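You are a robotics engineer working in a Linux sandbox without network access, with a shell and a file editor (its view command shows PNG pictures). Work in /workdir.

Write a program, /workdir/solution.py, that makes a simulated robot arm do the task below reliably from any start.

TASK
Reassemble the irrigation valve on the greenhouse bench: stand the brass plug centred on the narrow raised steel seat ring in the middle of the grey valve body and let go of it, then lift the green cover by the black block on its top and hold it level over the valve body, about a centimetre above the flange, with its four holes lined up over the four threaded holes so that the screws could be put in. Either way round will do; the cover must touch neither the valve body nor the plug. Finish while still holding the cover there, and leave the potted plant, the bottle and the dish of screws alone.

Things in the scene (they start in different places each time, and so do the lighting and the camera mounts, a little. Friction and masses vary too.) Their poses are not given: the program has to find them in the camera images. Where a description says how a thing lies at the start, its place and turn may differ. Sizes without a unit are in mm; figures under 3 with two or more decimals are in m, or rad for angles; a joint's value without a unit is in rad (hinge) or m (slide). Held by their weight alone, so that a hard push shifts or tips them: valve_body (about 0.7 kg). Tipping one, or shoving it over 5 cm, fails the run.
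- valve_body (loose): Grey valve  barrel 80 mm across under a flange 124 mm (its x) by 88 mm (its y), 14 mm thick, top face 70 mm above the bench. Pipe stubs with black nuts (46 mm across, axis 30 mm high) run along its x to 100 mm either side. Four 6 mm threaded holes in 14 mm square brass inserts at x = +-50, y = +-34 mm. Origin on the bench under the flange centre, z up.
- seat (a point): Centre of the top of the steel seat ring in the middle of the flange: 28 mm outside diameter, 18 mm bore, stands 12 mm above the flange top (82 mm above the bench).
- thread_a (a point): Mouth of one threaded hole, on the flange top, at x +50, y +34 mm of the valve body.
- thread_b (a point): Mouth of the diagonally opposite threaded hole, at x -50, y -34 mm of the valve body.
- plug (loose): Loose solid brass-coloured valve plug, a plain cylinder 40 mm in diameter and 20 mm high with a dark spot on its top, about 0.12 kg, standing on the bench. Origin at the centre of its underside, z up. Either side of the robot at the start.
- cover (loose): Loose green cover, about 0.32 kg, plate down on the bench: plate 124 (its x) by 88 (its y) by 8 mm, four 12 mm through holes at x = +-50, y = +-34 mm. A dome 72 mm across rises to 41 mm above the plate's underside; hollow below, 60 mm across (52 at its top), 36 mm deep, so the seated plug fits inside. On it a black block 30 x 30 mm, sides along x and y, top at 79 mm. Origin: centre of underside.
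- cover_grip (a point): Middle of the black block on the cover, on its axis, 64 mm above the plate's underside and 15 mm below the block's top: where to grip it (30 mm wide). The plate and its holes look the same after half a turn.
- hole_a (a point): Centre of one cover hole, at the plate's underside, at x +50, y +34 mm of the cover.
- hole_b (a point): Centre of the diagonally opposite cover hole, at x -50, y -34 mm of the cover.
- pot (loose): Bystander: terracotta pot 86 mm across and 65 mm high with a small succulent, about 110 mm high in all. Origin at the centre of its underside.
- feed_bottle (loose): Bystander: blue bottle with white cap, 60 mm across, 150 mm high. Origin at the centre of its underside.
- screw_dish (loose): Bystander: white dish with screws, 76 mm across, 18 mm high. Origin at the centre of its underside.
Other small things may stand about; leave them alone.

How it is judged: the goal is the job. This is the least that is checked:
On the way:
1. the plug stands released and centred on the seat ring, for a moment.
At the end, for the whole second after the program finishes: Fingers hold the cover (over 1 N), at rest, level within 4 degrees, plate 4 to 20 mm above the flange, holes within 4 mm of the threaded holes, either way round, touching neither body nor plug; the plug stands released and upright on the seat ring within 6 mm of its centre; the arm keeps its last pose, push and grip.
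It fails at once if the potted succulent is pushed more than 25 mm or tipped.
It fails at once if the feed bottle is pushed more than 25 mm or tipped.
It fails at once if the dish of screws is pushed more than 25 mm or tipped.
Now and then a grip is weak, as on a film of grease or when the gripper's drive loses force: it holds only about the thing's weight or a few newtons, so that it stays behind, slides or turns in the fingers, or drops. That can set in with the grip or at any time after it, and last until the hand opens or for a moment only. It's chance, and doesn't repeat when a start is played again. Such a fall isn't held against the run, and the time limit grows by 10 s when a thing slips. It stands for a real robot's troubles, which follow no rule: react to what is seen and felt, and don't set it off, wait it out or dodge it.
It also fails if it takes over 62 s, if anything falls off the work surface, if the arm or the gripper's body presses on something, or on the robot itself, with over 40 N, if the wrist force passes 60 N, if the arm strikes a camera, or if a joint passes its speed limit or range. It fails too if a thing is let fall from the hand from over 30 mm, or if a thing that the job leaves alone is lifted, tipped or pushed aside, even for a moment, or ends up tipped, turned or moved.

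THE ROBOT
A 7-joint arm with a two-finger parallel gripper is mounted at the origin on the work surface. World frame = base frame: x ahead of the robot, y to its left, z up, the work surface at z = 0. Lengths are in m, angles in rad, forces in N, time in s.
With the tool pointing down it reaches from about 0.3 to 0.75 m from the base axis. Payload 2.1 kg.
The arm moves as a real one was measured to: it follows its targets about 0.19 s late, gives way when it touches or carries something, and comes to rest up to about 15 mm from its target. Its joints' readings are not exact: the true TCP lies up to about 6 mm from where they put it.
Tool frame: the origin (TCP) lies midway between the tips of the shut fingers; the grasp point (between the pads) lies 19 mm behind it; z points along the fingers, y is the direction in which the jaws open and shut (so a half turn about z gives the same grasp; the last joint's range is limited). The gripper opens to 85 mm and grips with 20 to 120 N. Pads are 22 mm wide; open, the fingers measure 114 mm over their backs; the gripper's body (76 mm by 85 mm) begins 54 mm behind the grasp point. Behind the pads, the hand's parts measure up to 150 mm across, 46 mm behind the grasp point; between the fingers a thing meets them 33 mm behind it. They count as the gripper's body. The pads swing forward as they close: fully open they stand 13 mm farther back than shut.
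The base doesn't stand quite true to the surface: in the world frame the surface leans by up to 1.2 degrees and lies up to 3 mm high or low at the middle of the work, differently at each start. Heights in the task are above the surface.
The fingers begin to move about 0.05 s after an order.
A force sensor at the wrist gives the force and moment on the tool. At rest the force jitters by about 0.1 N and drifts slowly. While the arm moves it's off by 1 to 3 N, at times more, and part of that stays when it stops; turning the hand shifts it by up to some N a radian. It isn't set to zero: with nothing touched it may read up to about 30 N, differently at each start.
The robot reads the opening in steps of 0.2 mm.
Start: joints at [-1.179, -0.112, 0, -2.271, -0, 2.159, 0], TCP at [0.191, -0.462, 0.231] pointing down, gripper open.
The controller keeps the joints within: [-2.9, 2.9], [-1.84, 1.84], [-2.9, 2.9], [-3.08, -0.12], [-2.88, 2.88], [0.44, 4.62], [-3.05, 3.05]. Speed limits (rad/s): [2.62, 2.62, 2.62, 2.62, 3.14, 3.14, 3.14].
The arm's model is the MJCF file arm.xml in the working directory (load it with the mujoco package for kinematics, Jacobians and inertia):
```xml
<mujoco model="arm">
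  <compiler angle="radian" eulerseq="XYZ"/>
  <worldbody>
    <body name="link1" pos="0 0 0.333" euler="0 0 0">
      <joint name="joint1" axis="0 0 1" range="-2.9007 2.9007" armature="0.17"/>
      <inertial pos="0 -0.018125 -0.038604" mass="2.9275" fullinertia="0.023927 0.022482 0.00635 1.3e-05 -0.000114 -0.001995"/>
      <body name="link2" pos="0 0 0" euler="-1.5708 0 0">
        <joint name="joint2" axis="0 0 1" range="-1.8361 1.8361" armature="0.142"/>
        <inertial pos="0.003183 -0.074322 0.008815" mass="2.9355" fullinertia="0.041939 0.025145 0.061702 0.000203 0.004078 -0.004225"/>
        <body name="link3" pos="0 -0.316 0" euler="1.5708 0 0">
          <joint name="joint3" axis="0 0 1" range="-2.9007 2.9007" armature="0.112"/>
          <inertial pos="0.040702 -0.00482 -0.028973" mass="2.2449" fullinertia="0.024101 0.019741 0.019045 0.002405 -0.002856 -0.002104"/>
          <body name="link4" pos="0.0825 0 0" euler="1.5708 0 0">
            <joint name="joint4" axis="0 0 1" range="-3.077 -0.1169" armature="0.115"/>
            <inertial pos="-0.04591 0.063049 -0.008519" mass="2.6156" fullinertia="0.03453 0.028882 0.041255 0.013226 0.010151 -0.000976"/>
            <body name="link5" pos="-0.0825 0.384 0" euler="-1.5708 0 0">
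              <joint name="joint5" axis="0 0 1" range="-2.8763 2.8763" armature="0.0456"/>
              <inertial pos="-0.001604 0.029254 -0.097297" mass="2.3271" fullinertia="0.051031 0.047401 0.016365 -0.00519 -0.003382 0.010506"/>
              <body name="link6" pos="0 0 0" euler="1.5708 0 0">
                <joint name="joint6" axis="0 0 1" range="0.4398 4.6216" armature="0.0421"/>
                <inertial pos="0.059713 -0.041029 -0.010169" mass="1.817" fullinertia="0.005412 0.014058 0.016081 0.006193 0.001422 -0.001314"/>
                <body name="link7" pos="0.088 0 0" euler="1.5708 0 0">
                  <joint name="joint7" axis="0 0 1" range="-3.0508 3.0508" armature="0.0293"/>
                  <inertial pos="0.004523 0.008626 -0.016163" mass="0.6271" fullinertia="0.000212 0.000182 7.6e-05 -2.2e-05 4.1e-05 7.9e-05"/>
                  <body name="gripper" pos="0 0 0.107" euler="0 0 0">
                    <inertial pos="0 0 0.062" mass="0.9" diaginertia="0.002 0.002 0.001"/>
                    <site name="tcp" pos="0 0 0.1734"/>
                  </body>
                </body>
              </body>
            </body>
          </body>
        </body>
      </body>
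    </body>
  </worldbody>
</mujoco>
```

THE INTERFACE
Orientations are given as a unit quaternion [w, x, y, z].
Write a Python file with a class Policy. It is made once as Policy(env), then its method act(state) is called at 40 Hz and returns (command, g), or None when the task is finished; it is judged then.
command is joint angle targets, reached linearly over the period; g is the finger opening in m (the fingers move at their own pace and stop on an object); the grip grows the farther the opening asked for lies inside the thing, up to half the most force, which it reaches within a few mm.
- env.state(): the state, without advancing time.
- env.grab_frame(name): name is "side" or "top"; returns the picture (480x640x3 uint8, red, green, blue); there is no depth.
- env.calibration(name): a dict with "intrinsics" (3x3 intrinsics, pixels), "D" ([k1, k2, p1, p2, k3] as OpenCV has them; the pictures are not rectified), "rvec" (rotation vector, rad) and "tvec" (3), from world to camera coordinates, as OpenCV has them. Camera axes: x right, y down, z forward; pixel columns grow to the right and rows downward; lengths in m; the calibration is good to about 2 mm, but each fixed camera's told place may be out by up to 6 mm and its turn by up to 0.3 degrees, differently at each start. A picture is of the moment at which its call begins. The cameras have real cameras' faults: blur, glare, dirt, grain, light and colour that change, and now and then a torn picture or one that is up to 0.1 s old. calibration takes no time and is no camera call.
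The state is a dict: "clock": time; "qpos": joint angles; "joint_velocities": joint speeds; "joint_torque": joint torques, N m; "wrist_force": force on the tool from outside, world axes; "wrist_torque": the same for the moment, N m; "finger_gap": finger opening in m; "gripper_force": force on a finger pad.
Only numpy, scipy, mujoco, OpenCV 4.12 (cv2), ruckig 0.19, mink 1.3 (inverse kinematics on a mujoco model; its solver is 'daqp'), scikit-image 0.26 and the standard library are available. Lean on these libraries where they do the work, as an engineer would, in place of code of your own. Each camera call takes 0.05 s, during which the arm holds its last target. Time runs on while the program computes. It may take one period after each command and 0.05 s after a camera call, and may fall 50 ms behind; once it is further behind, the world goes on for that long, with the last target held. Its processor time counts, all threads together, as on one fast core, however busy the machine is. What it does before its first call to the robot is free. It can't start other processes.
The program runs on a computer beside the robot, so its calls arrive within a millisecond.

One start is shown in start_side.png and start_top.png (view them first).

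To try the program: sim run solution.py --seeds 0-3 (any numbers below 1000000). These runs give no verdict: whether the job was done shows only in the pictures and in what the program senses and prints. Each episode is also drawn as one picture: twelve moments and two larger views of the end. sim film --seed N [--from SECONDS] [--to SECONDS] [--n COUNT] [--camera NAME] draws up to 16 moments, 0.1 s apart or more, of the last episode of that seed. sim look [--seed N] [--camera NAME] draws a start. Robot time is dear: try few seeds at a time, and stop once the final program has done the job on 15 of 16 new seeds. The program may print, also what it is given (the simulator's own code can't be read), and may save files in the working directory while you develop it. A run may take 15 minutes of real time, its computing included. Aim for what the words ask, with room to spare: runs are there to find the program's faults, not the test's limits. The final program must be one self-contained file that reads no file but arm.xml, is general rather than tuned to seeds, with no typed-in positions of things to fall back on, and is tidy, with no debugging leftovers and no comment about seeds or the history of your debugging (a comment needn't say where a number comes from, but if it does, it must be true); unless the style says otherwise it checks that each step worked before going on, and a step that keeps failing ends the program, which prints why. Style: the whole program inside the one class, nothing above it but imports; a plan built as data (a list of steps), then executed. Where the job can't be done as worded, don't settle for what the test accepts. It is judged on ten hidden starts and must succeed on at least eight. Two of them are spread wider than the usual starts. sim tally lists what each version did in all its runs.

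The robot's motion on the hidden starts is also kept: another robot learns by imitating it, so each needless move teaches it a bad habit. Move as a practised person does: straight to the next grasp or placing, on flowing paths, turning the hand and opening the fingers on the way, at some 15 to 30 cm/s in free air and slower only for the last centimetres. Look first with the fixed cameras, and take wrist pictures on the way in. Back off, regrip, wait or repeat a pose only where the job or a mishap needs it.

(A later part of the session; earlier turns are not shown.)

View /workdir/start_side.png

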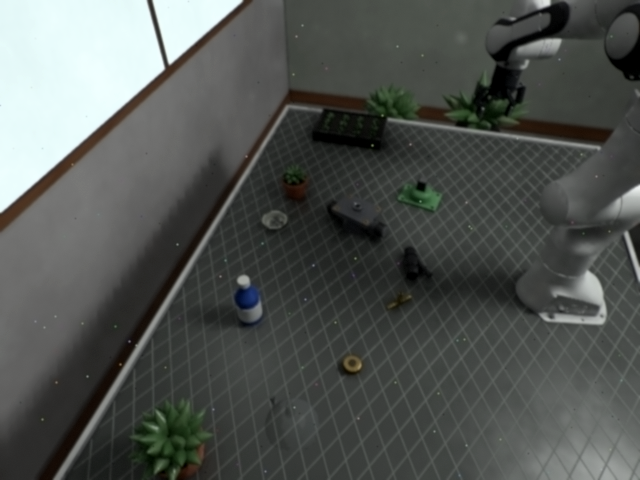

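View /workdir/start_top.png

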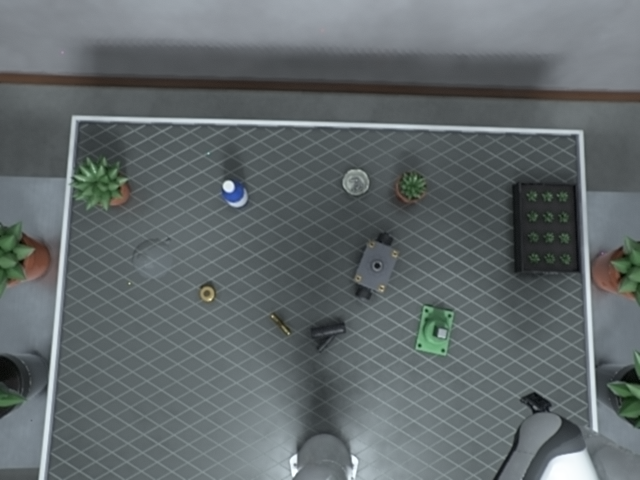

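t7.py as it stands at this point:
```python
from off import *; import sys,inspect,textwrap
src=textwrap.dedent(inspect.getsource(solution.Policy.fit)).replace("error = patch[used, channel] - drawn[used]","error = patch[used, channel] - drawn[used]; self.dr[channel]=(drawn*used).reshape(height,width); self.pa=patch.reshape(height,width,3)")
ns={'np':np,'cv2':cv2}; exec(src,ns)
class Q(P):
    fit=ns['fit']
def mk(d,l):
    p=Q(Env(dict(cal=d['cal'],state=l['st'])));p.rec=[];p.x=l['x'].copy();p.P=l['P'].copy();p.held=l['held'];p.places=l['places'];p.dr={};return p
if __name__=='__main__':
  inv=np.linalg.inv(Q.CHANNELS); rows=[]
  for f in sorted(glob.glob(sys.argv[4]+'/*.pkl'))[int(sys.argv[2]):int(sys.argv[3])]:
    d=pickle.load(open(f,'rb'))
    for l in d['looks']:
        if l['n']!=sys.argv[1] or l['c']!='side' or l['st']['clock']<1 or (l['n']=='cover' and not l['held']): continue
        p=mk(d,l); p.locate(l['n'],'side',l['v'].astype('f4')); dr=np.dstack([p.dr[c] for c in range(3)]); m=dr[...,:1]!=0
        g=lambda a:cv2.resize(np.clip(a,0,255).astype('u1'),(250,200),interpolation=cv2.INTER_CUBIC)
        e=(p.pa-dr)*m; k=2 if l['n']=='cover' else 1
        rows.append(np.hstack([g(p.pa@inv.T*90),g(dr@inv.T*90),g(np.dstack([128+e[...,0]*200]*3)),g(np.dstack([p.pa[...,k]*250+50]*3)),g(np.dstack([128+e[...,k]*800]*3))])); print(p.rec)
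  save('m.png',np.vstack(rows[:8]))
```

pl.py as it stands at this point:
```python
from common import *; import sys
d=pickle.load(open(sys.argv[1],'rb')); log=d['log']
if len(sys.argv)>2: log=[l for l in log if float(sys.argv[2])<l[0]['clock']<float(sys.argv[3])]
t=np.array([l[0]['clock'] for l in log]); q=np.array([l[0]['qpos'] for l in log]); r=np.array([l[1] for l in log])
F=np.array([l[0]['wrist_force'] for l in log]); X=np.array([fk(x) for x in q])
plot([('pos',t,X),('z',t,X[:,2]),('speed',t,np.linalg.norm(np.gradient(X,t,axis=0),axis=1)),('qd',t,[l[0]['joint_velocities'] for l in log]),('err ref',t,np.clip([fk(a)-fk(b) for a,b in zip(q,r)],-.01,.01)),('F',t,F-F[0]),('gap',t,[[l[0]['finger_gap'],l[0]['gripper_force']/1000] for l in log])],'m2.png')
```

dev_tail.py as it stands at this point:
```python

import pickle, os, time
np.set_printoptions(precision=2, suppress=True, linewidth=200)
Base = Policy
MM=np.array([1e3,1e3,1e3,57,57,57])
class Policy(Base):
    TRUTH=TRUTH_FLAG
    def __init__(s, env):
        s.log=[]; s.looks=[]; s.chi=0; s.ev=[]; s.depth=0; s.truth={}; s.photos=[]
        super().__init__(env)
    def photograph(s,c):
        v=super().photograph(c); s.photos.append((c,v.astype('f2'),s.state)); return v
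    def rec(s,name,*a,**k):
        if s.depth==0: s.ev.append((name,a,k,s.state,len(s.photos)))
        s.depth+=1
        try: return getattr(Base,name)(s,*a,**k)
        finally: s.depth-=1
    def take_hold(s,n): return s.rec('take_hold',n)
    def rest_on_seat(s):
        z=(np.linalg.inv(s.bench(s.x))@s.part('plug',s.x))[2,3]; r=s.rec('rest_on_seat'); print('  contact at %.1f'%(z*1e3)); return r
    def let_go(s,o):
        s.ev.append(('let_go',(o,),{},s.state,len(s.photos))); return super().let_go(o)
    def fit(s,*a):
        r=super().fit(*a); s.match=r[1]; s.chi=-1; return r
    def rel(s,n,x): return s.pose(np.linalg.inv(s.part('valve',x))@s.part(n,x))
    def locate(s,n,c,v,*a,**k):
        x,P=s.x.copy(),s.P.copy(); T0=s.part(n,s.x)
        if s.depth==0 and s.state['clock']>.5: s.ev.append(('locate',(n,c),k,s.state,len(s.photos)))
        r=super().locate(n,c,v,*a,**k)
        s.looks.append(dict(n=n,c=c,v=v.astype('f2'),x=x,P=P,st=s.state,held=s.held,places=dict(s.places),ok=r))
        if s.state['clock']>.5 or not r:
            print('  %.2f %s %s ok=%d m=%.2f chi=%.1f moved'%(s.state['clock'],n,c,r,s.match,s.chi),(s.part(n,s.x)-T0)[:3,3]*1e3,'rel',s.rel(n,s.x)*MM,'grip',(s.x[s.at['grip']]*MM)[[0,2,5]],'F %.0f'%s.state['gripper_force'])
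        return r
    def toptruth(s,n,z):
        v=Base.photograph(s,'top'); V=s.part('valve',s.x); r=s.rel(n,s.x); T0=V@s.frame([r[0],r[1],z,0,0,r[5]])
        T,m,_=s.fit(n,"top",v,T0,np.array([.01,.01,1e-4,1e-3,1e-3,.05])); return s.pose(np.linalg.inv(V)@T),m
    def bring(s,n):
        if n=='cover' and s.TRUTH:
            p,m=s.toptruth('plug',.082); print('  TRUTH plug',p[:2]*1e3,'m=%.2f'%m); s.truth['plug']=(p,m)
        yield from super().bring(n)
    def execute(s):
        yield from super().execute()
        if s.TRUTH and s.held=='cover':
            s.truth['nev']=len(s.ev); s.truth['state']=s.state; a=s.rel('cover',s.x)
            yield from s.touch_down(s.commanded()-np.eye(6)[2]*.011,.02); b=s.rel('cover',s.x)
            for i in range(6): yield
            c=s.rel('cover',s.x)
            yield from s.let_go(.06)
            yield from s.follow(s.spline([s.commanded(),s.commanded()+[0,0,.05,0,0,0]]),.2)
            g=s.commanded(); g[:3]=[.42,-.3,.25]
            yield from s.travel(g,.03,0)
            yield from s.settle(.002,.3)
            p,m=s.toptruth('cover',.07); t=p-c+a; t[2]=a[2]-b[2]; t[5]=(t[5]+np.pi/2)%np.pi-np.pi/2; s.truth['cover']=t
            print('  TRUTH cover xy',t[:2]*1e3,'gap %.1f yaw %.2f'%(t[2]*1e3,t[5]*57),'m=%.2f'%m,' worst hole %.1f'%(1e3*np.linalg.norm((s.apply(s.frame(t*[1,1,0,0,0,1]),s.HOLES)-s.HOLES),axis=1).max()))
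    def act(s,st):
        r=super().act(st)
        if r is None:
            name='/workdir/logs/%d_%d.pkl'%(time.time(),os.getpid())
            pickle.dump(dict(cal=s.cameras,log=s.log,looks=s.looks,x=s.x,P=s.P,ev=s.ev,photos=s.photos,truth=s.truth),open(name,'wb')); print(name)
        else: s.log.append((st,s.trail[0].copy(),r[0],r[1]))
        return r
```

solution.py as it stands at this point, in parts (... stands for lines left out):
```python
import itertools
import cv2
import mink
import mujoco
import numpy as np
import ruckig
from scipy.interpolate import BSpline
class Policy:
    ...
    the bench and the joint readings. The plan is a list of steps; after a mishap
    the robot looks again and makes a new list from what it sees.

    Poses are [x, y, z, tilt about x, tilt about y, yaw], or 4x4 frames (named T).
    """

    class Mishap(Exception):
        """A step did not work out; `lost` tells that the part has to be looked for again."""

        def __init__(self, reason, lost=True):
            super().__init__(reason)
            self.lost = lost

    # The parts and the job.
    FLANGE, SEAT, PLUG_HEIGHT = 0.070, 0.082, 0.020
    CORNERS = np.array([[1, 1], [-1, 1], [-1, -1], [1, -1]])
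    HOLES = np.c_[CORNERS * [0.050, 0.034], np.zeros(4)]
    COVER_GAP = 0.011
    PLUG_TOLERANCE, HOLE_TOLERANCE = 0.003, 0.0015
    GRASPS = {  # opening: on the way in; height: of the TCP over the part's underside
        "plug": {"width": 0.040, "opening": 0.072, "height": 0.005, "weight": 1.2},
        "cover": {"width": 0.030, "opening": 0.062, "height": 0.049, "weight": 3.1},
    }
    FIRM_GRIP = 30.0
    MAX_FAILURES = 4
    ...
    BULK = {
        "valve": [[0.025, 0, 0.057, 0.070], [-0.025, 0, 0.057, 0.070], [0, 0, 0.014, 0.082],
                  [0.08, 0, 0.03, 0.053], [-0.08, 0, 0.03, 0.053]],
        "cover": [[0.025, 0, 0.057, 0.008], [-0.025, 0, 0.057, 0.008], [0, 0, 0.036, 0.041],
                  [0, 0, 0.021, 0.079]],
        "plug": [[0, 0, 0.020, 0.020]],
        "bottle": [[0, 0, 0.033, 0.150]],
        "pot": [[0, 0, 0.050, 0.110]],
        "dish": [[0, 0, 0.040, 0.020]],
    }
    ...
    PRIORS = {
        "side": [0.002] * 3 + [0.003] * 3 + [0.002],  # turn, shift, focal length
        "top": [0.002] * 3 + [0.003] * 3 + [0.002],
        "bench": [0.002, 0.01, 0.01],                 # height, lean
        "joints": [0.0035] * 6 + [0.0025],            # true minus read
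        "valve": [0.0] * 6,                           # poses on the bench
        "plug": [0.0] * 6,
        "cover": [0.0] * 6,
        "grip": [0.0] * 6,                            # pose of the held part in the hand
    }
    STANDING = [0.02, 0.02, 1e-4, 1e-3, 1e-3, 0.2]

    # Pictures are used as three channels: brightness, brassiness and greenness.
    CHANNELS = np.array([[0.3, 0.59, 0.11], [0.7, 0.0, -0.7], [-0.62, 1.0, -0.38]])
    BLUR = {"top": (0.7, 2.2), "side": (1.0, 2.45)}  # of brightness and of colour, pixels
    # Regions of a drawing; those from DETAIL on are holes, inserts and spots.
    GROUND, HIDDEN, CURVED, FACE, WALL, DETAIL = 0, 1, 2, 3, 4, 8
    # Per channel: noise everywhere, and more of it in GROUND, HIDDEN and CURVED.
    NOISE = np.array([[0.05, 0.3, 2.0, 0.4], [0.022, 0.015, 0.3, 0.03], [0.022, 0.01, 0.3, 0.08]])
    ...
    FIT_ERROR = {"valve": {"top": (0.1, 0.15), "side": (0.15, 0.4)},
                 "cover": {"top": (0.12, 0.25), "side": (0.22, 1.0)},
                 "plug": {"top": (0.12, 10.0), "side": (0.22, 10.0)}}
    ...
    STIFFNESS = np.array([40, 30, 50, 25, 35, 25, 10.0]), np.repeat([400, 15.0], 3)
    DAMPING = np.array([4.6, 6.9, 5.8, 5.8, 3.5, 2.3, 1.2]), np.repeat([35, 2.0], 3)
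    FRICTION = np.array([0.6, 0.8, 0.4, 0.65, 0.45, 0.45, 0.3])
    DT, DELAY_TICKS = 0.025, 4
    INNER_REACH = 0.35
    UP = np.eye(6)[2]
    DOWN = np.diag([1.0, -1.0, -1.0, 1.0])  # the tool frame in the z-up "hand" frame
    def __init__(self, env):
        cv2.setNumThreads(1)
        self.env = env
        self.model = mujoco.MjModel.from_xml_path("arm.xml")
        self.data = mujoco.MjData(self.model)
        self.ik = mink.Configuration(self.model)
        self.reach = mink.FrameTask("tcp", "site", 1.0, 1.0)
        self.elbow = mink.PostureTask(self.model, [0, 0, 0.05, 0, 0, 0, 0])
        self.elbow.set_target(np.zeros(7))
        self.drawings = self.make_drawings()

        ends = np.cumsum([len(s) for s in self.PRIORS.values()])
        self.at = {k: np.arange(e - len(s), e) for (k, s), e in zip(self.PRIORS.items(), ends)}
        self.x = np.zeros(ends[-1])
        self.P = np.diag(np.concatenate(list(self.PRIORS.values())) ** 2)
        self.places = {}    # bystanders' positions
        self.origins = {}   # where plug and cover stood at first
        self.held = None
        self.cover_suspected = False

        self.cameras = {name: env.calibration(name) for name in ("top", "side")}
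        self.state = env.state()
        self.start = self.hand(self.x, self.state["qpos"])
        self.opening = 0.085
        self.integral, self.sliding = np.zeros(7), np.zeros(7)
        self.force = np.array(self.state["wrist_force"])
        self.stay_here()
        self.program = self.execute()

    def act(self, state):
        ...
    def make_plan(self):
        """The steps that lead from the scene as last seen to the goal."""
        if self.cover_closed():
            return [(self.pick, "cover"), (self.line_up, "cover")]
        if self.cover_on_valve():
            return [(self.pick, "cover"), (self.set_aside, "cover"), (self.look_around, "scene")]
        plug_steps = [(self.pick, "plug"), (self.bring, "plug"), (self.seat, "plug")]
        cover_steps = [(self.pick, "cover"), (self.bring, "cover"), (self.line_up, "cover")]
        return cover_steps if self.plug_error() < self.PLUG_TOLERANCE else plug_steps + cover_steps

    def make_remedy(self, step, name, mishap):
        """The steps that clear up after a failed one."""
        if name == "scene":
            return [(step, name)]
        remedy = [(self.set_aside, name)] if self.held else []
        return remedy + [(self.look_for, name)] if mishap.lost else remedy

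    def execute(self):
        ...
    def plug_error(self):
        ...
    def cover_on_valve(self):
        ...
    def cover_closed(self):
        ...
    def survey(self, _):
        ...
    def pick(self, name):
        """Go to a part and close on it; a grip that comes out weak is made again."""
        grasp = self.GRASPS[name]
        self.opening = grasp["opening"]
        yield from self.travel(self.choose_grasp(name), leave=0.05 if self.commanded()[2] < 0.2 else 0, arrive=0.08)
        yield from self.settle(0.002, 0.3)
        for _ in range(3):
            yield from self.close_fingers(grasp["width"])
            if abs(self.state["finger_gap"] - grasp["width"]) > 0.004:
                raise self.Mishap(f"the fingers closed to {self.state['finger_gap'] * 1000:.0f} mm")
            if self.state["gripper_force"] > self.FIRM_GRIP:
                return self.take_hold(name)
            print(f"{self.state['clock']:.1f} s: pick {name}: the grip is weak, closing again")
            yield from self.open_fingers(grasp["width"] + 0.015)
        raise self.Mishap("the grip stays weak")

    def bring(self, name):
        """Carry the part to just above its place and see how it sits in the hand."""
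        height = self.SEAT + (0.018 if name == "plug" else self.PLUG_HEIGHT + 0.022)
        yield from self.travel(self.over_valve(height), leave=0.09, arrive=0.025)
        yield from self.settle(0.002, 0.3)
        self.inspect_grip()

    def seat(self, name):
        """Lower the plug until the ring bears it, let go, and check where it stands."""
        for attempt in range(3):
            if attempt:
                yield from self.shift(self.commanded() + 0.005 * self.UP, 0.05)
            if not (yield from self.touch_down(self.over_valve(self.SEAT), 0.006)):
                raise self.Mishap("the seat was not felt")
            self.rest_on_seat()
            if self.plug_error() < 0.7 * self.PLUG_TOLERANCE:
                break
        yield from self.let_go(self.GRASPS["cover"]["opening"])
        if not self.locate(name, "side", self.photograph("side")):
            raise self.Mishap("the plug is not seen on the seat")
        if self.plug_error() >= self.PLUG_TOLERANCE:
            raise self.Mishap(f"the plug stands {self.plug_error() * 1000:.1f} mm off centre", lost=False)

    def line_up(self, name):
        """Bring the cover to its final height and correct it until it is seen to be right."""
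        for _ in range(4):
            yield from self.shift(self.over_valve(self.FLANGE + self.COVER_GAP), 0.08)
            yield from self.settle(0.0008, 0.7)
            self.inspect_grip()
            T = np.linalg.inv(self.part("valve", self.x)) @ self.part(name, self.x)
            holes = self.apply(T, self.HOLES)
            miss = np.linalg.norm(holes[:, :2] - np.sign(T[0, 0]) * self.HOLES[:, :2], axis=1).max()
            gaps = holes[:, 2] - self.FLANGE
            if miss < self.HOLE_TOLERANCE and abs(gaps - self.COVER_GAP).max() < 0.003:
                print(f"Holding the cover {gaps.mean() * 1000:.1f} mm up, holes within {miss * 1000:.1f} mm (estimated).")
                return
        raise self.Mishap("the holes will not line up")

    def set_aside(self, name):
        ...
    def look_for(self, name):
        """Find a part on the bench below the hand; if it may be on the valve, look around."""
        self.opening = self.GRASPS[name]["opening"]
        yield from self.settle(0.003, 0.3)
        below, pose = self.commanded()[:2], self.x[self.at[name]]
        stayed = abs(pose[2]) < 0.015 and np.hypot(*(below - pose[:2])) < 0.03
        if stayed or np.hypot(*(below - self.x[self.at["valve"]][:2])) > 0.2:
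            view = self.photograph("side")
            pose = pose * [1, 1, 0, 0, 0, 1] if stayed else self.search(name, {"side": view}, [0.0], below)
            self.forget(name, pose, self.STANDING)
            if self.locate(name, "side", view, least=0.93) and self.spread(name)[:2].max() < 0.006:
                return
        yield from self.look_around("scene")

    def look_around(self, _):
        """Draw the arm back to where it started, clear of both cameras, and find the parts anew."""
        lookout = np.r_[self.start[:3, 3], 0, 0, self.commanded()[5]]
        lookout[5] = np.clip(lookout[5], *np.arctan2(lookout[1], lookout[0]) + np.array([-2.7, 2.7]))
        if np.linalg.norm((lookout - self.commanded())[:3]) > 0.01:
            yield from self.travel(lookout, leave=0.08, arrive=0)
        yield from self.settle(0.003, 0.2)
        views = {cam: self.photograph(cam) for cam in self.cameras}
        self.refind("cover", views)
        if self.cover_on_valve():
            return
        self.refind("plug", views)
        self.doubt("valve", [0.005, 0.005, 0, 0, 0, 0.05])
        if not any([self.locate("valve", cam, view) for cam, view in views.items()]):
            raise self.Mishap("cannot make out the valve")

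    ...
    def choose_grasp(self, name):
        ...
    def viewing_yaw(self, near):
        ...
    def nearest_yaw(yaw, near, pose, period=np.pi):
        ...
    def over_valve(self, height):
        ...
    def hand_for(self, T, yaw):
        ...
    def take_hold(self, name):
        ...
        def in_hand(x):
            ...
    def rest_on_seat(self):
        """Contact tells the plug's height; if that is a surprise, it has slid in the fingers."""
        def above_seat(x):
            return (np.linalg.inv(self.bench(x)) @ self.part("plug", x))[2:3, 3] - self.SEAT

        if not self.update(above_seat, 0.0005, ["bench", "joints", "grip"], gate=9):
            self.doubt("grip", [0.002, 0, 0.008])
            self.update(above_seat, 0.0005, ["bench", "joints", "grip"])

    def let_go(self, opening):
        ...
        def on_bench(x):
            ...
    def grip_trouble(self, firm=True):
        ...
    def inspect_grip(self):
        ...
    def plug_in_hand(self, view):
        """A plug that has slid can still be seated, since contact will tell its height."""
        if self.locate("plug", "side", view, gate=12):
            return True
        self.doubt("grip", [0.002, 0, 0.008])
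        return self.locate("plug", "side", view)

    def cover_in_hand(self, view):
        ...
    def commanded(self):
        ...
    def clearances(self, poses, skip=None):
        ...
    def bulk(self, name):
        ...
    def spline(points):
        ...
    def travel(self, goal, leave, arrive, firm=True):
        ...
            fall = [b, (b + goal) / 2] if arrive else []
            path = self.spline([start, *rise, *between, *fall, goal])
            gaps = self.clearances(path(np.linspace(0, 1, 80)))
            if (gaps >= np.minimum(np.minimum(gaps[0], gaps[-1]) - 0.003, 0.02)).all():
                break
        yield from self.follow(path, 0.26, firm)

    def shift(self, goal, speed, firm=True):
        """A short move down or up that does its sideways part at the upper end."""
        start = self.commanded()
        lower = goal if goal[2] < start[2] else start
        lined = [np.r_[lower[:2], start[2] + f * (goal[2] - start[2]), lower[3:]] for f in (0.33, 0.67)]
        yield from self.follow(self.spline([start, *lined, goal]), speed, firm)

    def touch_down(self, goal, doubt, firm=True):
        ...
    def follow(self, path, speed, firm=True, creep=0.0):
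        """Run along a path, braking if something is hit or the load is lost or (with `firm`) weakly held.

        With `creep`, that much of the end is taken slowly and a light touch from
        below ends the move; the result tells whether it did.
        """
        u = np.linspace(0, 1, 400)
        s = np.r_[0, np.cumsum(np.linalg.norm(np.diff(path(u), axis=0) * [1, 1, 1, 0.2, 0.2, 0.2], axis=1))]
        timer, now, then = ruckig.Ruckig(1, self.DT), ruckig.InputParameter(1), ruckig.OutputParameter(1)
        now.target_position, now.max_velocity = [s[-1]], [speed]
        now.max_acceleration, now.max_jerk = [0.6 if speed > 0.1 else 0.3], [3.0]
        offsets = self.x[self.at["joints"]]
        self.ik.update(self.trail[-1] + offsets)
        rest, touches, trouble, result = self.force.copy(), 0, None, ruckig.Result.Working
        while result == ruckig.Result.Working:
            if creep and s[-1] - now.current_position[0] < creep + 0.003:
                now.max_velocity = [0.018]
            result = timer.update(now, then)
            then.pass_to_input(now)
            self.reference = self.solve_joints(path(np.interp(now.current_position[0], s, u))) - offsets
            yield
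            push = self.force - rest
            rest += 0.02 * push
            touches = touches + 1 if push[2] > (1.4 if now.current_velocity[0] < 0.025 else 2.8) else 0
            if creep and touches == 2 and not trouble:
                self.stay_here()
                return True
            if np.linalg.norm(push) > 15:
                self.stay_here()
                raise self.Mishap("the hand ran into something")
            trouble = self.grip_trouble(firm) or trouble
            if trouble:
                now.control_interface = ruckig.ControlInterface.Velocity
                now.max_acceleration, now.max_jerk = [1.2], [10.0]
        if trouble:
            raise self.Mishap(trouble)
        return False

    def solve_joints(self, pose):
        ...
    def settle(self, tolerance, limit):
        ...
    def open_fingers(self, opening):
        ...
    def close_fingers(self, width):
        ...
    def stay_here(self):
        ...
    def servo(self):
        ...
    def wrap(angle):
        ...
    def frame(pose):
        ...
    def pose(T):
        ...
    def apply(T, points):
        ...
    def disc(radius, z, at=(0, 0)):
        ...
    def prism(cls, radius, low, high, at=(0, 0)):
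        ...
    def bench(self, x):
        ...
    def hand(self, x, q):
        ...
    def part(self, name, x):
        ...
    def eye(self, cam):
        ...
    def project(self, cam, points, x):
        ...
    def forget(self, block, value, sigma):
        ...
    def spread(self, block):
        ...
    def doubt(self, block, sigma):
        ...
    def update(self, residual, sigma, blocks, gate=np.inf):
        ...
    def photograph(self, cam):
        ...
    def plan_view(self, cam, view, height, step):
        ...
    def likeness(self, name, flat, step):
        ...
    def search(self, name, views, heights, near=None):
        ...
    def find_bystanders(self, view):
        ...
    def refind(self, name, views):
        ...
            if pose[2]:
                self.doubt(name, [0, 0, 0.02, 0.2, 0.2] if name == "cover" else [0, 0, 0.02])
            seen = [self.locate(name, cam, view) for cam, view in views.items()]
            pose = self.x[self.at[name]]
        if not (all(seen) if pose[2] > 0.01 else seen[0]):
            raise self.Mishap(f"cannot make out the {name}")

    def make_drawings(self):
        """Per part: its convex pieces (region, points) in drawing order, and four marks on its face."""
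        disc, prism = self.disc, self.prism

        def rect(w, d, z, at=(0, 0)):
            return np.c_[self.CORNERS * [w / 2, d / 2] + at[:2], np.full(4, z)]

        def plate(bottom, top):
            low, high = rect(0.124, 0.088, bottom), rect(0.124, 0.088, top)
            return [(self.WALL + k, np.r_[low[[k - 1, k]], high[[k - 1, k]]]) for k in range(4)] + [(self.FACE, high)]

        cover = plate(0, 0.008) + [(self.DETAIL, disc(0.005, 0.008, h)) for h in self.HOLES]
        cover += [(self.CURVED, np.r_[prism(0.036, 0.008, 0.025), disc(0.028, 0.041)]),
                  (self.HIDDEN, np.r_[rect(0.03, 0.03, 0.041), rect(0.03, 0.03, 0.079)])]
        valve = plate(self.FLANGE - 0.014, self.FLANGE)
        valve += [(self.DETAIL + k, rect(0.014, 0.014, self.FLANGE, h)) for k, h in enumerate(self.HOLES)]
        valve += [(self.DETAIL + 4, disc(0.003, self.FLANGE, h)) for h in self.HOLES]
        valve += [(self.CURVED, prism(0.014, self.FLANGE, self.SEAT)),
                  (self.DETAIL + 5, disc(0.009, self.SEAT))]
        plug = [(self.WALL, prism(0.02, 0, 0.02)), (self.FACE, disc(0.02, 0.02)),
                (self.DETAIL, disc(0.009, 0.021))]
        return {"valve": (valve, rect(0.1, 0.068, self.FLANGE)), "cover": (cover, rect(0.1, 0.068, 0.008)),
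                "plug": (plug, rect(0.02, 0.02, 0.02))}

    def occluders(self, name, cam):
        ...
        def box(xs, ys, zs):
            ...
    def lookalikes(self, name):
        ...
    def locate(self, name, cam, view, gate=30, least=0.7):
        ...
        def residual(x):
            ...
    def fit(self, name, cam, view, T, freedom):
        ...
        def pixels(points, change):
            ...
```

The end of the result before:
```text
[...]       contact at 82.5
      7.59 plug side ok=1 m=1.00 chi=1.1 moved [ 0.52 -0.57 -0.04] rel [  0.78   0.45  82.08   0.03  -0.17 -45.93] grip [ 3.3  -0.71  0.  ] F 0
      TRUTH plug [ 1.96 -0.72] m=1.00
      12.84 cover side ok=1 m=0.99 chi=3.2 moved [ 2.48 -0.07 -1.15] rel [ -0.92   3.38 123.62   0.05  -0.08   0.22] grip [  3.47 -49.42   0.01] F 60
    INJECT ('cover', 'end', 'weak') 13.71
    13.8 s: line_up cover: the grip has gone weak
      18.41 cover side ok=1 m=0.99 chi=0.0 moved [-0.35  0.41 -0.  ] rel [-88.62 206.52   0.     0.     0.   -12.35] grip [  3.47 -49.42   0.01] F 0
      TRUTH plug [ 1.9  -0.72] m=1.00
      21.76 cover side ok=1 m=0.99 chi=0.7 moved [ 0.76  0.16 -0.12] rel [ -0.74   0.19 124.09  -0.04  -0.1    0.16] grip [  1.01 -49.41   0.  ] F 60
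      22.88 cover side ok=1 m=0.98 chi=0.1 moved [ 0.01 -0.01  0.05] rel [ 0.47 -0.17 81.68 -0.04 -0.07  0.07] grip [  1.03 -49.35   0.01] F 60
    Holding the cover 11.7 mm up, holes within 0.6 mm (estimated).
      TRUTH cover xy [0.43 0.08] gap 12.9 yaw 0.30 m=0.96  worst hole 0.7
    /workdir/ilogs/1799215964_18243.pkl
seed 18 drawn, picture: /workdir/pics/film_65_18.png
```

```bash
cd /workdir; find ilogs -size +60M -delete; cat > t21.py <<'E'
from t7 import *
d=pickle.load(open('ilogs/1799215965_18230.pkl','rb')); inv=np.linalg.inv(Q.CHANNELS); r=[]
for l in d['looks'][6:]:
    if l['n']!='plug': continue
    p=mk(d,l); u=p.project(l['c'],p.part('plug',p.x)[None,:3,3],p.x)[0].astype(int)
    r.append(cv2.resize(np.clip(l['v'][u[1]-28:u[1]+22,u[0]-25:u[0]+25].astype('f4')@inv.T*100,0,255).astype('u1'),(220,220),interpolation=cv2.INTER_CUBIC))
save('m.png',np.hstack(r))
E
python t21.py; python pl.py ilogs/1799215965_18230.pkl 22 29
```

View /workdir/m.png

View /workdir/m2.png

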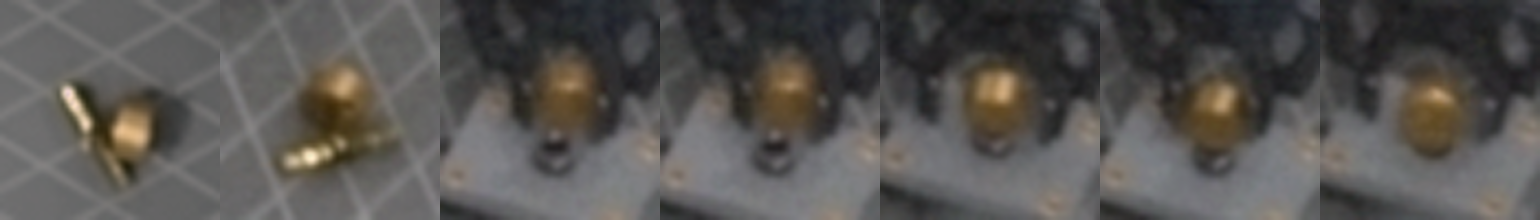

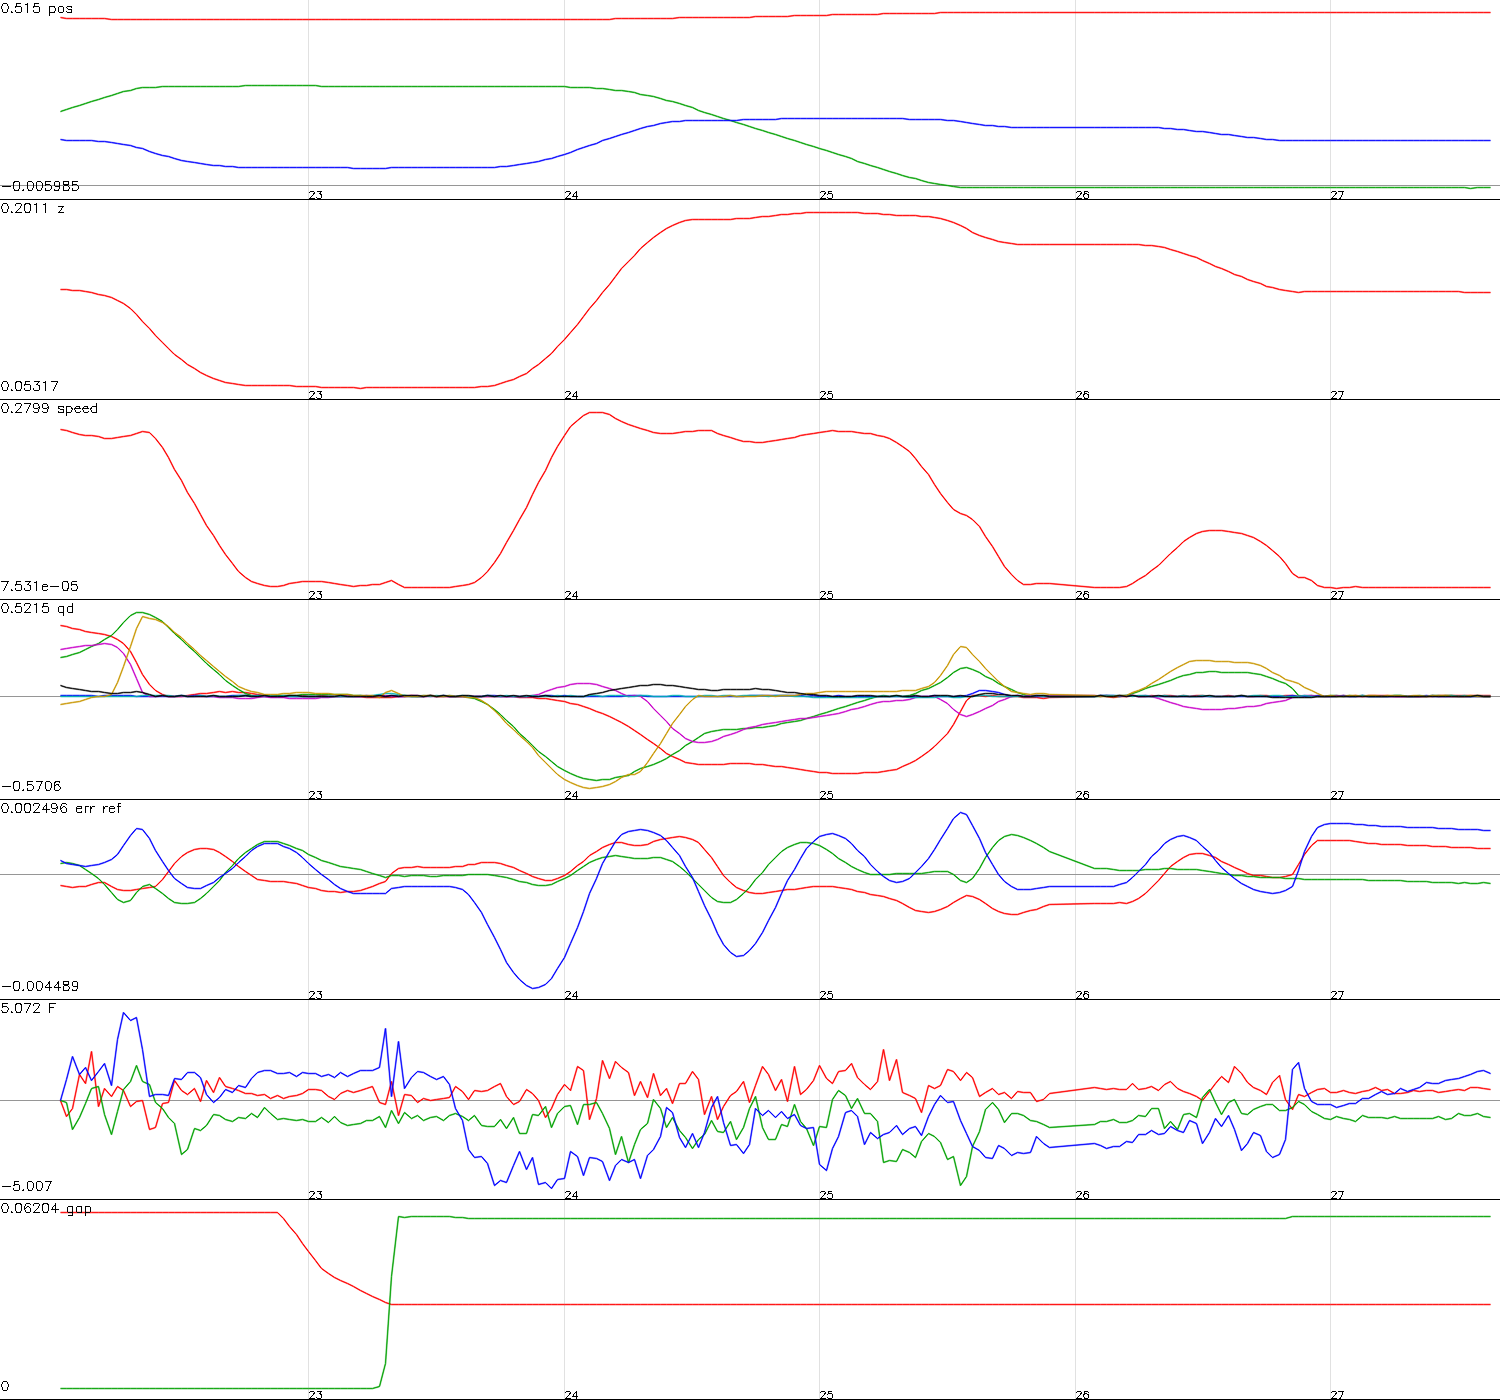

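```bash
cd /workdir; cat > t22.py <<'E'
from t7 import *
def ratio(p,c,v):
    T=p.part('plug',p.x); a=[np.median(cv2.remap(v[...,0],p.project(c,p.apply(T,p.disc(r,.0205)),p.x)[None].astype('f4'),None,1)) for r in(.004,.0145)]; return a[0]/a[1]
R=[]
for k in range(32):
    p=P(Env(load(k)));p.rec=[];list(p.survey(0)); R.append([ratio(p,c,p.photograph(c)) for c in('top','side')])
print(np.array(R).T)
for f in sorted(glob.glob('logs/*.pkl')+glob.glob('ilogs/*.pkl')):
    try: d=pickle.load(open(f,'rb'))
    except Exception: continue
    F=np.array([l[0]['wrist_force'] for l in d['log']]);t=np.array([l[0]['clock'] for l in d['log']])
    L=[l for l in d['looks'] if l['held']=='cover'][-2:]; fs=[F[t<l['st']['clock']-.01][-3:].mean(0) for l in L]; rs=[]
    for l in d['looks'][6:]:
        if l['n']=='plug' and not l['held']:
            p=mk(d,l); v=l['v'].astype('f4'); p.locate('plug',l['c'],v); rs.append(ratio(p,l['c'],v))
    print(f,fs[1]-fs[0] if len(fs)>1 else '',np.array(rs))
E
python t22.py
```

```text
[[0.4  0.6  0.43 0.43 0.4  0.44 0.38 0.49 0.43 0.42 0.42 0.7  0.35 0.58 0.37 0.39 0.36 0.37 0.45 0.51 0.5  0.4  0.39 0.44 0.45 0.47 0.48 0.49 0.47 0.48 0.45 0.47]
 [0.51 0.55 0.34 0.46 0.61 0.59 0.47 0.81 0.65 0.68 0.56 0.76 0.44 0.42 0.56 0.63 0.55 0.61 0.7  0.78 0.67 0.68 0.69 0.68 0.45 0.39 0.74 0.45 0.5  0.58 0.81 0.59]]
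ilogs/1799215693_5116.pkl [-0.14 -0.42 -0.09] [0.69 0.71 0.72 0.57]
ilogs/1799215731_7627.pkl [ 0.14 -0.05 -0.27] [0.87 0.46 0.83 0.47 0.82 0.47 0.82]
ilogs/1799215793_10176.pkl [0.01 0.34 0.25] [0.5  0.46 0.51]
ilogs/1799215802_10203.pkl  [0.57]
ilogs/1799215814_10189.pkl [ 0.03 -0.04  0.27] [0.59 0.41 0.56 0.41 0.56 0.41 0.56]
ilogs/1799215964_18243.pkl [ 0.02 -0.06 -0.25] [0.53]
ilogs/1799215965_18230.pkl [0.53 0.5  4.03] [1.86 0.93 1.68 1.4 ]
logs/1799214914_18461.pkl [-0.01 -0.85  0.28] [0.57]
logs/1799214972_20505.pkl [-0.26 -0.1  -0.28] [0.43]
logs/1799214974_20501.pkl [-0.51  0.12 -0.25] [0.57]
logs/1799214975_20502.pkl [0.09 0.34 0.02] [0.47]
logs/1799214975_20503.pkl [-0.07 -0.22 -0.05] [0.36]
logs/1799215006_26055.pkl [-0.43  0.08  0.45] [0.41]
logs/1799215008_26280.pkl [-0.07 -0.11  0.22] [0.44]
logs/1799215010_26277.pkl [-0.35  0.06 -0.64] [0.49]
logs/1799215625_2662.pkl [ 0.03  0.2  -0.31] [0.57]
```

```bash
cd /workdir; python - <<'E'
s=open('solution.py').read()
def rep(a,b):
    global s
    assert s.count(a)==1,(s.count(a),a); s=s.replace(a,b)
rep('''        """A step did not work out; `lost` tells that the part has to be looked for again."""

        def __init__(self, reason, lost=True):
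            super().__init__(reason)
            self.lost = lost
''','''        """A step did not work out; `look` tells what must be found again: "part", "scene" or None."""

        def __init__(self, reason, look="part"):
            super().__init__(reason)
            self.look = look
''')
rep('''        remedy = [(self.set_aside, name)] if self.held else []
        return remedy + [(self.look_for, name)] if mishap.lost else remedy
''','''        looks = {"part": [(self.look_for, name)], "scene": [(self.look_around, "scene")], None: []}
        return ([(self.set_aside, name)] if self.held else []) + looks[mishap.look]
''')
rep("off centre\", lost=False)","off centre\", look=None)")
rep('''self.Mishap("the hand ran into something")''','''self.Mishap("the hand ran into something", look="scene")''')
rep("if creep and touches == 2 and not trouble:","if creep and (touches == 2 or push[2] > 8) and not trouble:")
rep('''        yield from self.settle(0.002, 0.3)
        self.inspect_grip()
''','''        yield from self.settle(0.002, 0.3)
        self.force_in_free_air = self.force.copy()
        self.inspect_grip()
''')
rep('''            self.inspect_grip()
            T = np.linalg''','''            if np.linalg.norm(self.force - self.force_in_free_air) > 2.5:
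                raise self.Mishap("it touches something", look="scene")
            self.inspect_grip()
            T = np.linalg''')
rep('''        if self.cover_closed():
            return [(self.pick, "cover"), (self.line_up, "cover")]
        if self.cover_on_valve():
            return [(self.pick, "cover"), (self.set_aside, "cover"), (self.look_around, "scene")]
        plug_steps = [(self.pick, "plug"), (self.bring, "plug"), (self.seat, "plug")]
        cover_steps = [(self.pick, "cover"), (self.bring, "cover"), (self.line_up, "cover")]
''','''        plug_steps = [(self.pick, "plug"), (self.bring, "plug"), (self.seat, "plug")]
        cover_steps = [(self.pick, "cover"), (self.bring, "cover"), (self.line_up, "cover")]
        if self.cover_closed():
            return cover_steps
        if self.cover_on_valve():
            return [(self.pick, "cover"), (self.set_aside, "cover"), (self.look_around, "scene")]
''')
rep('''        height = self.SEAT + (0.018 if name == "plug" else self.PLUG_HEIGHT + 0.022)
''','''        height = self.SEAT + (0.018 if name == "plug" else self.PLUG_HEIGHT + 0.022)
        if name == "cover" and self.cover_closed():
            height = self.FLANGE + self.COVER_GAP
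''')
rep("        self.cover_suspected = False\n","        self.cover_suspected = False\n        self.force_in_free_air = None\n")
rep('''            if self.locate(name, "side", view, least=0.93) and self.spread(name)[:2].max() < 0.006:
                return
''','''            found = self.locate(name, "side", view, least=0.93) and self.spread(name)[:2].max() < 0.006
            if found and (name == "cover" or self.plug_upright("side", view)):
                return
''')
rep('''        self.refind("plug", views)
''','''        self.refind("plug", views)
        if not self.plug_upright("top", views["top"]):
            raise self.Mishap("the plug has fallen over, and this program cannot right it")
''')
rep('''    def make_drawings''','''    def plug_upright(self, cam, view):
        """Whether the dark spot shows on the plug's top."""
        T = self.part("plug", self.x)
        rings = np.float32([self.project(cam, self.apply(T, self.disc(r, self.PLUG_HEIGHT)), self.x)
                            for r in (0.004, 0.0145)])
        spot, rim = np.median(cv2.remap(view[..., 0], rings, None, cv2.INTER_LINEAR), axis=1)
        return spot < 0.85 * rim

    def make_drawings''')
rep('''            self.doubt("grip", [0.002, 0, 0.008])
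            self.update(above_seat, 0.0005, ["bench", "joints", "grip"])
''','''            self.doubt("grip", self.SLIDE)
            self.update(above_seat, 0.0005, ["bench", "joints", "grip"])
            self.locate("plug", "side", self.photograph("side"))
''')
rep('''self.doubt("grip", [0.002, 0, 0.008])''','''self.doubt("grip", self.SLIDE)''')
rep("    STANDING = [0.02, 0.02, 1e-4, 1e-3, 1e-3, 0.2]\n","    STANDING = [0.02, 0.02, 1e-4, 1e-3, 1e-3, 0.2]  # a part roughly found on the bench\n    SLIDE = [0.004, 0.0, 0.008]                     # a part that has slid along the pads\n")
rep("    def shift(self, goal, speed, firm=True):\n        \"\"\"A short move down or up that does its sideways part at the upper end.","    def shift(self, goal, speed, firm=True):\n        \"\"\"A short move down or up that does its sideways part at the upper end.")
open('solution.py','w').write(s)
d=open('dev_tail.py').read().replace("looks=s.looks,","looks=s.looks[:14],").replace("photos=s.photos,","photos=s.photos[:9],"); open('dev_tail.py','w').write(d)
E
sed -n 150,330p solution.py; sed -n '/    def fit/,$p' solution.py; awk 'length>120' solution.py
```

```text
            try:
                yield from step(name)
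            except self.Mishap as mishap:
                label = f"{step.__name__} {name}"
                failures[label] = failures.get(label, 0) + 1
                print(f"{self.state['clock']:.1f} s: {label}: {mishap}")
                if failures[label] == self.MAX_FAILURES:
                    print(f"Giving up: '{label}' keeps failing.")
                    return
                plan = self.make_remedy(step, name, mishap)
            else:
                if step == self.line_up:
                    return
            plan = plan or self.make_plan()

    def plug_error(self):
        """How far the plug is from standing centred on the seat."""
        off = (np.linalg.inv(self.part("valve", self.x)) @ self.part("plug", self.x))[:3, 3] - [0, 0, self.SEAT]
        return np.hypot(*off[:2]) + max(abs(off[2]) - 0.004, 0)

    def cover_on_valve(self):
        cover = self.x[self.at["cover"]]
        return cover[2] > 0.01 or np.hypot(*cover[3:5]) > 0.1

    def cover_closed(self):
        """Whether the cover lies flat and centred on the flange, with the plug inside."""
        off = self.x[self.at["cover"]] - self.x[self.at["valve"]] - [0, 0, self.FLANGE, 0, 0, 0]
        return np.linalg.norm(off[:3]) < 0.005 and np.hypot(*off[3:5]) < 0.06

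    # ----------------------------------------------------------------- the steps

    def survey(self, _):
        """Find everything from where the arm starts."""
        yield
        views = {cam: self.photograph(cam) for cam in self.cameras}
        found = {name: self.search(name, {"top": views["top"]}, [0.0]) for name in ("valve", "cover", "plug")}
        for name, pose in found.items():
            self.forget(name, pose, self.STANDING)
        self.find_bystanders(views["top"])
        for name in found:
            seen = [self.locate(name, cam, view) for cam, view in views.items()]
            if not seen[0]:
                raise self.Mishap(f"cannot make out the {name}")
            self.origins[name] = self.frame(self.x[self.at[name]])

    def pick(self, name):
        """Go to a part and close on it; a grip that comes out weak is made again."""
        grasp = self.GRASPS[name]
        self.opening = grasp["opening"]
        yield from self.travel(self.choose_grasp(name), leave=0.05 if self.commanded()[2] < 0.2 else 0, arrive=0.08)
        yield from self.settle(0.002, 0.3)
        for _ in range(3):
            yield from self.close_fingers(grasp["width"])
            if abs(self.state["finger_gap"] - grasp["width"]) > 0.004:
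                raise self.Mishap(f"the fingers closed to {self.state['finger_gap'] * 1000:.0f} mm")
            if self.state["gripper_force"] > self.FIRM_GRIP:
                return self.take_hold(name)
            print(f"{self.state['clock']:.1f} s: pick {name}: the grip is weak, closing again")
            yield from self.open_fingers(grasp["width"] + 0.015)
        raise self.Mishap("the grip stays weak")

    def bring(self, name):
        """Carry the part to just above its place and see how it sits in the hand."""
        height = self.SEAT + (0.018 if name == "plug" else self.PLUG_HEIGHT + 0.022)
        if name == "cover" and self.cover_closed():
            height = self.FLANGE + self.COVER_GAP
        yield from self.travel(self.over_valve(height), leave=0.09, arrive=0.025)
        yield from self.settle(0.002, 0.3)
        self.force_in_free_air = self.force.copy()
        self.inspect_grip()

    def seat(self, name):
        """Lower the plug until the ring bears it, let go, and check where it stands."""
        for attempt in range(3):
            if attempt:
                yield from self.shift(self.commanded() + 0.005 * self.UP, 0.05)
            if not (yield from self.touch_down(self.over_valve(self.SEAT), 0.006)):
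                raise self.Mishap("the seat was not felt")
            self.rest_on_seat()
            if self.plug_error() < 0.7 * self.PLUG_TOLERANCE:
                break
        yield from self.let_go(self.GRASPS["cover"]["opening"])
        if not self.locate(name, "side", self.photograph("side")):
            raise self.Mishap("the plug is not seen on the seat")
        if self.plug_error() >= self.PLUG_TOLERANCE:
            raise self.Mishap(f"the plug stands {self.plug_error() * 1000:.1f} mm off centre", look=None)

    def line_up(self, name):
        """Bring the cover to its final height and correct it until it is seen to be right."""
        for _ in range(4):
            yield from self.shift(self.over_valve(self.FLANGE + self.COVER_GAP), 0.08)
            yield from self.settle(0.0008, 0.7)
            if np.linalg.norm(self.force - self.force_in_free_air) > 2.5:
                raise self.Mishap("it touches something", look="scene")
            self.inspect_grip()
            T = np.linalg.inv(self.part("valve", self.x)) @ self.part(name, self.x)
            holes = self.apply(T, self.HOLES)
            miss = np.linalg.norm(holes[:, :2] - np.sign(T[0, 0]) * self.HOLES[:, :2], axis=1).max()
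            gaps = holes[:, 2] - self.FLANGE
            if miss < self.HOLE_TOLERANCE and abs(gaps - self.COVER_GAP).max() < 0.003:
                print(f"Holding the cover {gaps.mean() * 1000:.1f} mm up, holes within {miss * 1000:.1f} mm (estimated).")
                return
        raise self.Mishap("the holes will not line up")

    def set_aside(self, name):
        """Put the held part back where it first stood, so that it can be gripped afresh."""
        goal = self.hand_for(self.bench(self.x) @ self.origins[name], self.commanded()[5])
        if np.hypot(*(goal - self.commanded())[:2]) > 0.02:
            enclosed = -self.clearances(self.commanded()[None]).min()
            if enclosed > 0:
                yield from self.shift(self.commanded() + (enclosed + 0.02) * self.UP, 0.08, firm=False)
            yield from self.travel(goal + 0.03 * self.UP, leave=0.04, arrive=0.04, firm=False)
        yield from self.touch_down(goal, 0.025, firm=False)
        yield from self.let_go(self.GRASPS[name]["opening"])

    def look_for(self, name):
        """Find a part on the bench below the hand; if it may be on the valve, look around."""
        self.opening = self.GRASPS[name]["opening"]
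        yield from self.settle(0.003, 0.3)
        below, pose = self.commanded()[:2], self.x[self.at[name]]
        stayed = abs(pose[2]) < 0.015 and np.hypot(*(below - pose[:2])) < 0.03
        if stayed or np.hypot(*(below - self.x[self.at["valve"]][:2])) > 0.2:
            view = self.photograph("side")
            pose = pose * [1, 1, 0, 0, 0, 1] if stayed else self.search(name, {"side": view}, [0.0], below)
            self.forget(name, pose, self.STANDING)
            found = self.locate(name, "side", view, least=0.93) and self.spread(name)[:2].max() < 0.006
            if found and (name == "cover" or self.plug_upright("side", view)):
                return
        yield from self.look_around("scene")

    def look_around(self, _):
        """Draw the arm back to where it started, clear of both cameras, and find the parts anew."""
        lookout = np.r_[self.start[:3, 3], 0, 0, self.commanded()[5]]
        lookout[5] = np.clip(lookout[5], *np.arctan2(lookout[1], lookout[0]) + np.array([-2.7, 2.7]))
        if np.linalg.norm((lookout - self.commanded())[:3]) > 0.01:
            yield from self.travel(lookout, leave=0.08, arrive=0)
        yield from self.settle(0.003, 0.2)
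        views = {cam: self.photograph(cam) for cam in self.cameras}
        self.refind("cover", views)
        if self.cover_on_valve():
            return
        self.refind("plug", views)
        if not self.plug_upright("top", views["top"]):
            raise self.Mishap("the plug has fallen over, and this program cannot right it")
        self.doubt("valve", [0.005, 0.005, 0, 0, 0, 0.05])
        if not any([self.locate("valve", cam, view) for cam, view in views.items()]):
            raise self.Mishap("cannot make out the valve")

    # ------------------------------------------------------ grasping and holding

    def choose_grasp(self, name):
        """The hand pose on a part that leaves the fingers room and needs least turning."""
        T = self.part(name, self.x)
        now = self.commanded()[5]
        if name == "plug":
            T = self.frame([*T[:3, 3], *self.x[self.at["bench"]][1:], 0])
        step = np.pi / 18 if name == "plug" else np.pi / 2
        choices = []
        for turn in np.arange(0, 2 * np.pi, step):
            pose = self.pose(T @ self.frame([0, 0, self.GRASPS[name]["height"], 0, 0, turn]))
            pose[5] = self.nearest_yaw(pose[5], now, pose, 2 * np.pi)
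            if name == "plug":
                later = self.viewing_yaw(pose[5])
            else:
                later = self.nearest_yaw(self.x[self.at["valve"]][5] + turn, pose[5], self.x[self.at["valve"]])
            room = self.clearances(pose[None], skip=name).min()
            cost = 0.5 * abs(pose[5] - now) + abs(later - pose[5]) + 200 * max(0.025 - room, 0)
            choices.append((cost, *pose))
        return np.array(min(choices)[1:])

    def viewing_yaw(self, near):
        """A yaw at which the side camera sees between the fingers when they are over the valve."""
        valve = self.x[self.at["valve"]]
        sight = self.eye("side") - valve[:3]
        square = self.nearest_yaw(np.arctan2(sight[1], sight[0]), near, valve)
        return np.clip(near, square - 0.2, square + 0.2)

    @staticmethod
    def nearest_yaw(yaw, near, pose, period=np.pi):
        """Of the yaws that are `period` apart, the closest that the last joint reaches at pose."""
        yaws = yaw + period * np.arange(-4, 5)
    def fit(self, name, cam, view, T, freedom):
        """Gauss-Newton fit of a part's blurred drawing to a view, starting from frame T.

        The regions' colours are solved for as well, so the lighting does not matter.
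        Returns the frame, the correlation of the part's own colour with the picture,
        and the standard deviation of the fit in pixels.
        """
        pieces, marks = self.drawings[name]
        points = np.concatenate([p for _, p in pieces])
        cuts = np.cumsum([len(p) for _, p in pieces])[:-1]
        count, fine = max(region for region, _ in pieces) + 1, 4

        def pixels(points, change):
            return self.project(cam, self.apply(T @ self.frame(change), points), self.x)

        change = np.zeros(6)
        outline = pixels(points, change)
        low = np.maximum(outline.min(0).astype(int) - 11, 0)
        high = np.minimum(outline.max(0).astype(int) + 12, [640, 480])
        width, height = high - low
        if min(width, height) < 20:
            return T, 0.0, np.inf
        patch = view[low[1]:high[1], low[0]:high[0]].reshape(-1, 3)
        grid = np.c_[np.mgrid[:height, :width][::-1].reshape(2, -1).T + low, np.ones(len(patch))]
        u, v = ((grid[:, :2] - outline.mean(0)) / np.ptp(outline, axis=0)).T
        cell = (np.arange(height * fine)[:, None] // fine * width + np.arange(width * fine) // fine) * count
        hidden = [self.project(cam, shape, self.x) for shape in self.occluders(name, cam)]
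        behind = [(self.HIDDEN, self.project(cam, shape, self.x)) for shape in self.lookalikes(name)]
        trust, shade = np.ones_like(patch), np.ones(len(patch))
        walls = slice(self.WALL, self.DETAIL)

        refined = 0
        for iteration in range(18):
            polygons = list(zip([region for region, _ in pieces], np.split(pixels(points, change), cuts)))
            if name != "plug":
                polygons[:4] = sorted(polygons[:4], key=lambda wall: wall[1][:, 1].mean())
            labels = np.zeros(cell.shape, np.uint8)
            seen = pixels(marks, change)
            drift = (seen - pixels(marks, np.zeros(6))).mean(0) * (name == self.held)
            for region, polygon in behind + polygons + [(self.HIDDEN, shape + drift) for shape in hidden]:
                corners = np.round(((polygon - low + 0.5) * fine - 0.5) * 16).astype(np.int32)
                cv2.fillConvexPoly(labels, cv2.convexHull(corners), region, shift=4)
            shares = np.bincount((cell + labels).ravel(), minlength=len(patch) * count) / fine ** 2
            shares = shares.astype(np.float32).reshape(height, width, count)
            blurred = [cv2.GaussianBlur(shares, (0, 0), b).reshape(-1, count) for b in self.BLUR[cam]]
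            used = (blurred[1][:, self.FACE:].sum(1) > 0.02) & (blurred[0][:, self.HIDDEN] < 0.3)
            if used.sum() < 100:
                return T, 0.0, np.inf

            motion = np.stack([(pixels(marks, change + e) - seen) / 1e-5 for e in np.eye(6) * 1e-5], -1)
            flow = grid[used] @ np.linalg.lstsq(np.c_[seen, np.ones(4)], motion.reshape(4, 12), rcond=None)[0]
            information = np.diag(1 / np.square(freedom))
            pull = -information @ change
            if refined >= 2:
                plain = blurred[0][:, self.FACE] ** 12 * trust[:, 0] ** 2
                level = plain @ patch[:, 0] / (plain.sum() + 1e-6) + 1e-6
                lit, amount = (cv2.GaussianBlur(a.reshape(height, width), (0, 0), 2.5).ravel() + 1e-3
                               for a in (plain * patch[:, 0] / level, plain))
                shade = lit / amount
            for channel in range(3) if refined else (1, 2):
                noise = self.NOISE[channel]
                # Walls are darker shades of the face; face and ground may be unevenly lit.
                share = blurred[channel > 0]
                face = share[:, self.FACE] + 0.6 * share[:, walls].sum(1)
                basis = np.c_[share, share[:, 0] * u, share[:, 0] * v, face * (1 - shade) * (channel > 0)]
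                basis[:, self.FACE] = face
                basis[:, self.FACE:count] *= shade[:, None]
                ridge = np.r_[np.full(count, 0.01), np.full(2, 0.5 / noise[0] ** 2), 0.01]
                ridge[walls] = 0.5 / noise[0] ** 2
                if name == "plug" and not refined:
                    basis[:, self.FACE] += 0.6 * share[:, self.DETAIL]
                    ridge[self.WALL:] = 1e6
                sigma = np.sqrt(noise[0] ** 2 + np.square(share[used, :3] * noise[1:]).sum(1))
                weight, A = trust[used, channel] / sigma, basis[used]
                weighted = A.T * weight ** 2
                solver = np.linalg.inv(weighted @ A + np.diag(ridge)) @ weighted
                drawn = basis @ (solver @ patch[used, channel])
                error = patch[used, channel] - drawn[used]
                gy, gx = (g.ravel()[used, None] for g in np.gradient(drawn.reshape(height, width)))
                J = -gx * flow[:, :6] - gy * flow[:, 6:]
                reduced = (J - A @ (solver @ J)).T * (weight / 3) ** 2
                information += reduced @ J
                pull += (J.T * (weight / 3) ** 2) @ error
                if refined >= 2:
                    trust[used, channel] = 1 / np.hypot(1, error / sigma / 2.5)
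                if channel == (2 if name == "cover" else 1):
                    match = np.corrcoef(drawn[used], patch[used, channel])[0, 1]
            step = np.linalg.solve(information, pull)
            change = change + step
            moved = abs(motion @ step).max()
            if refined >= 3 and moved < 0.06:
                break
            refined += bool(refined or moved < 0.3 or iteration >= 7)
        centre = motion.mean(0)
        return T @ self.frame(change), match, np.sqrt((centre @ np.linalg.solve(information, centre.T)).max())
                print(f"Holding the cover {gaps.mean() * 1000:.1f} mm up, holes within {miss * 1000:.1f} mm (estimated).")
```

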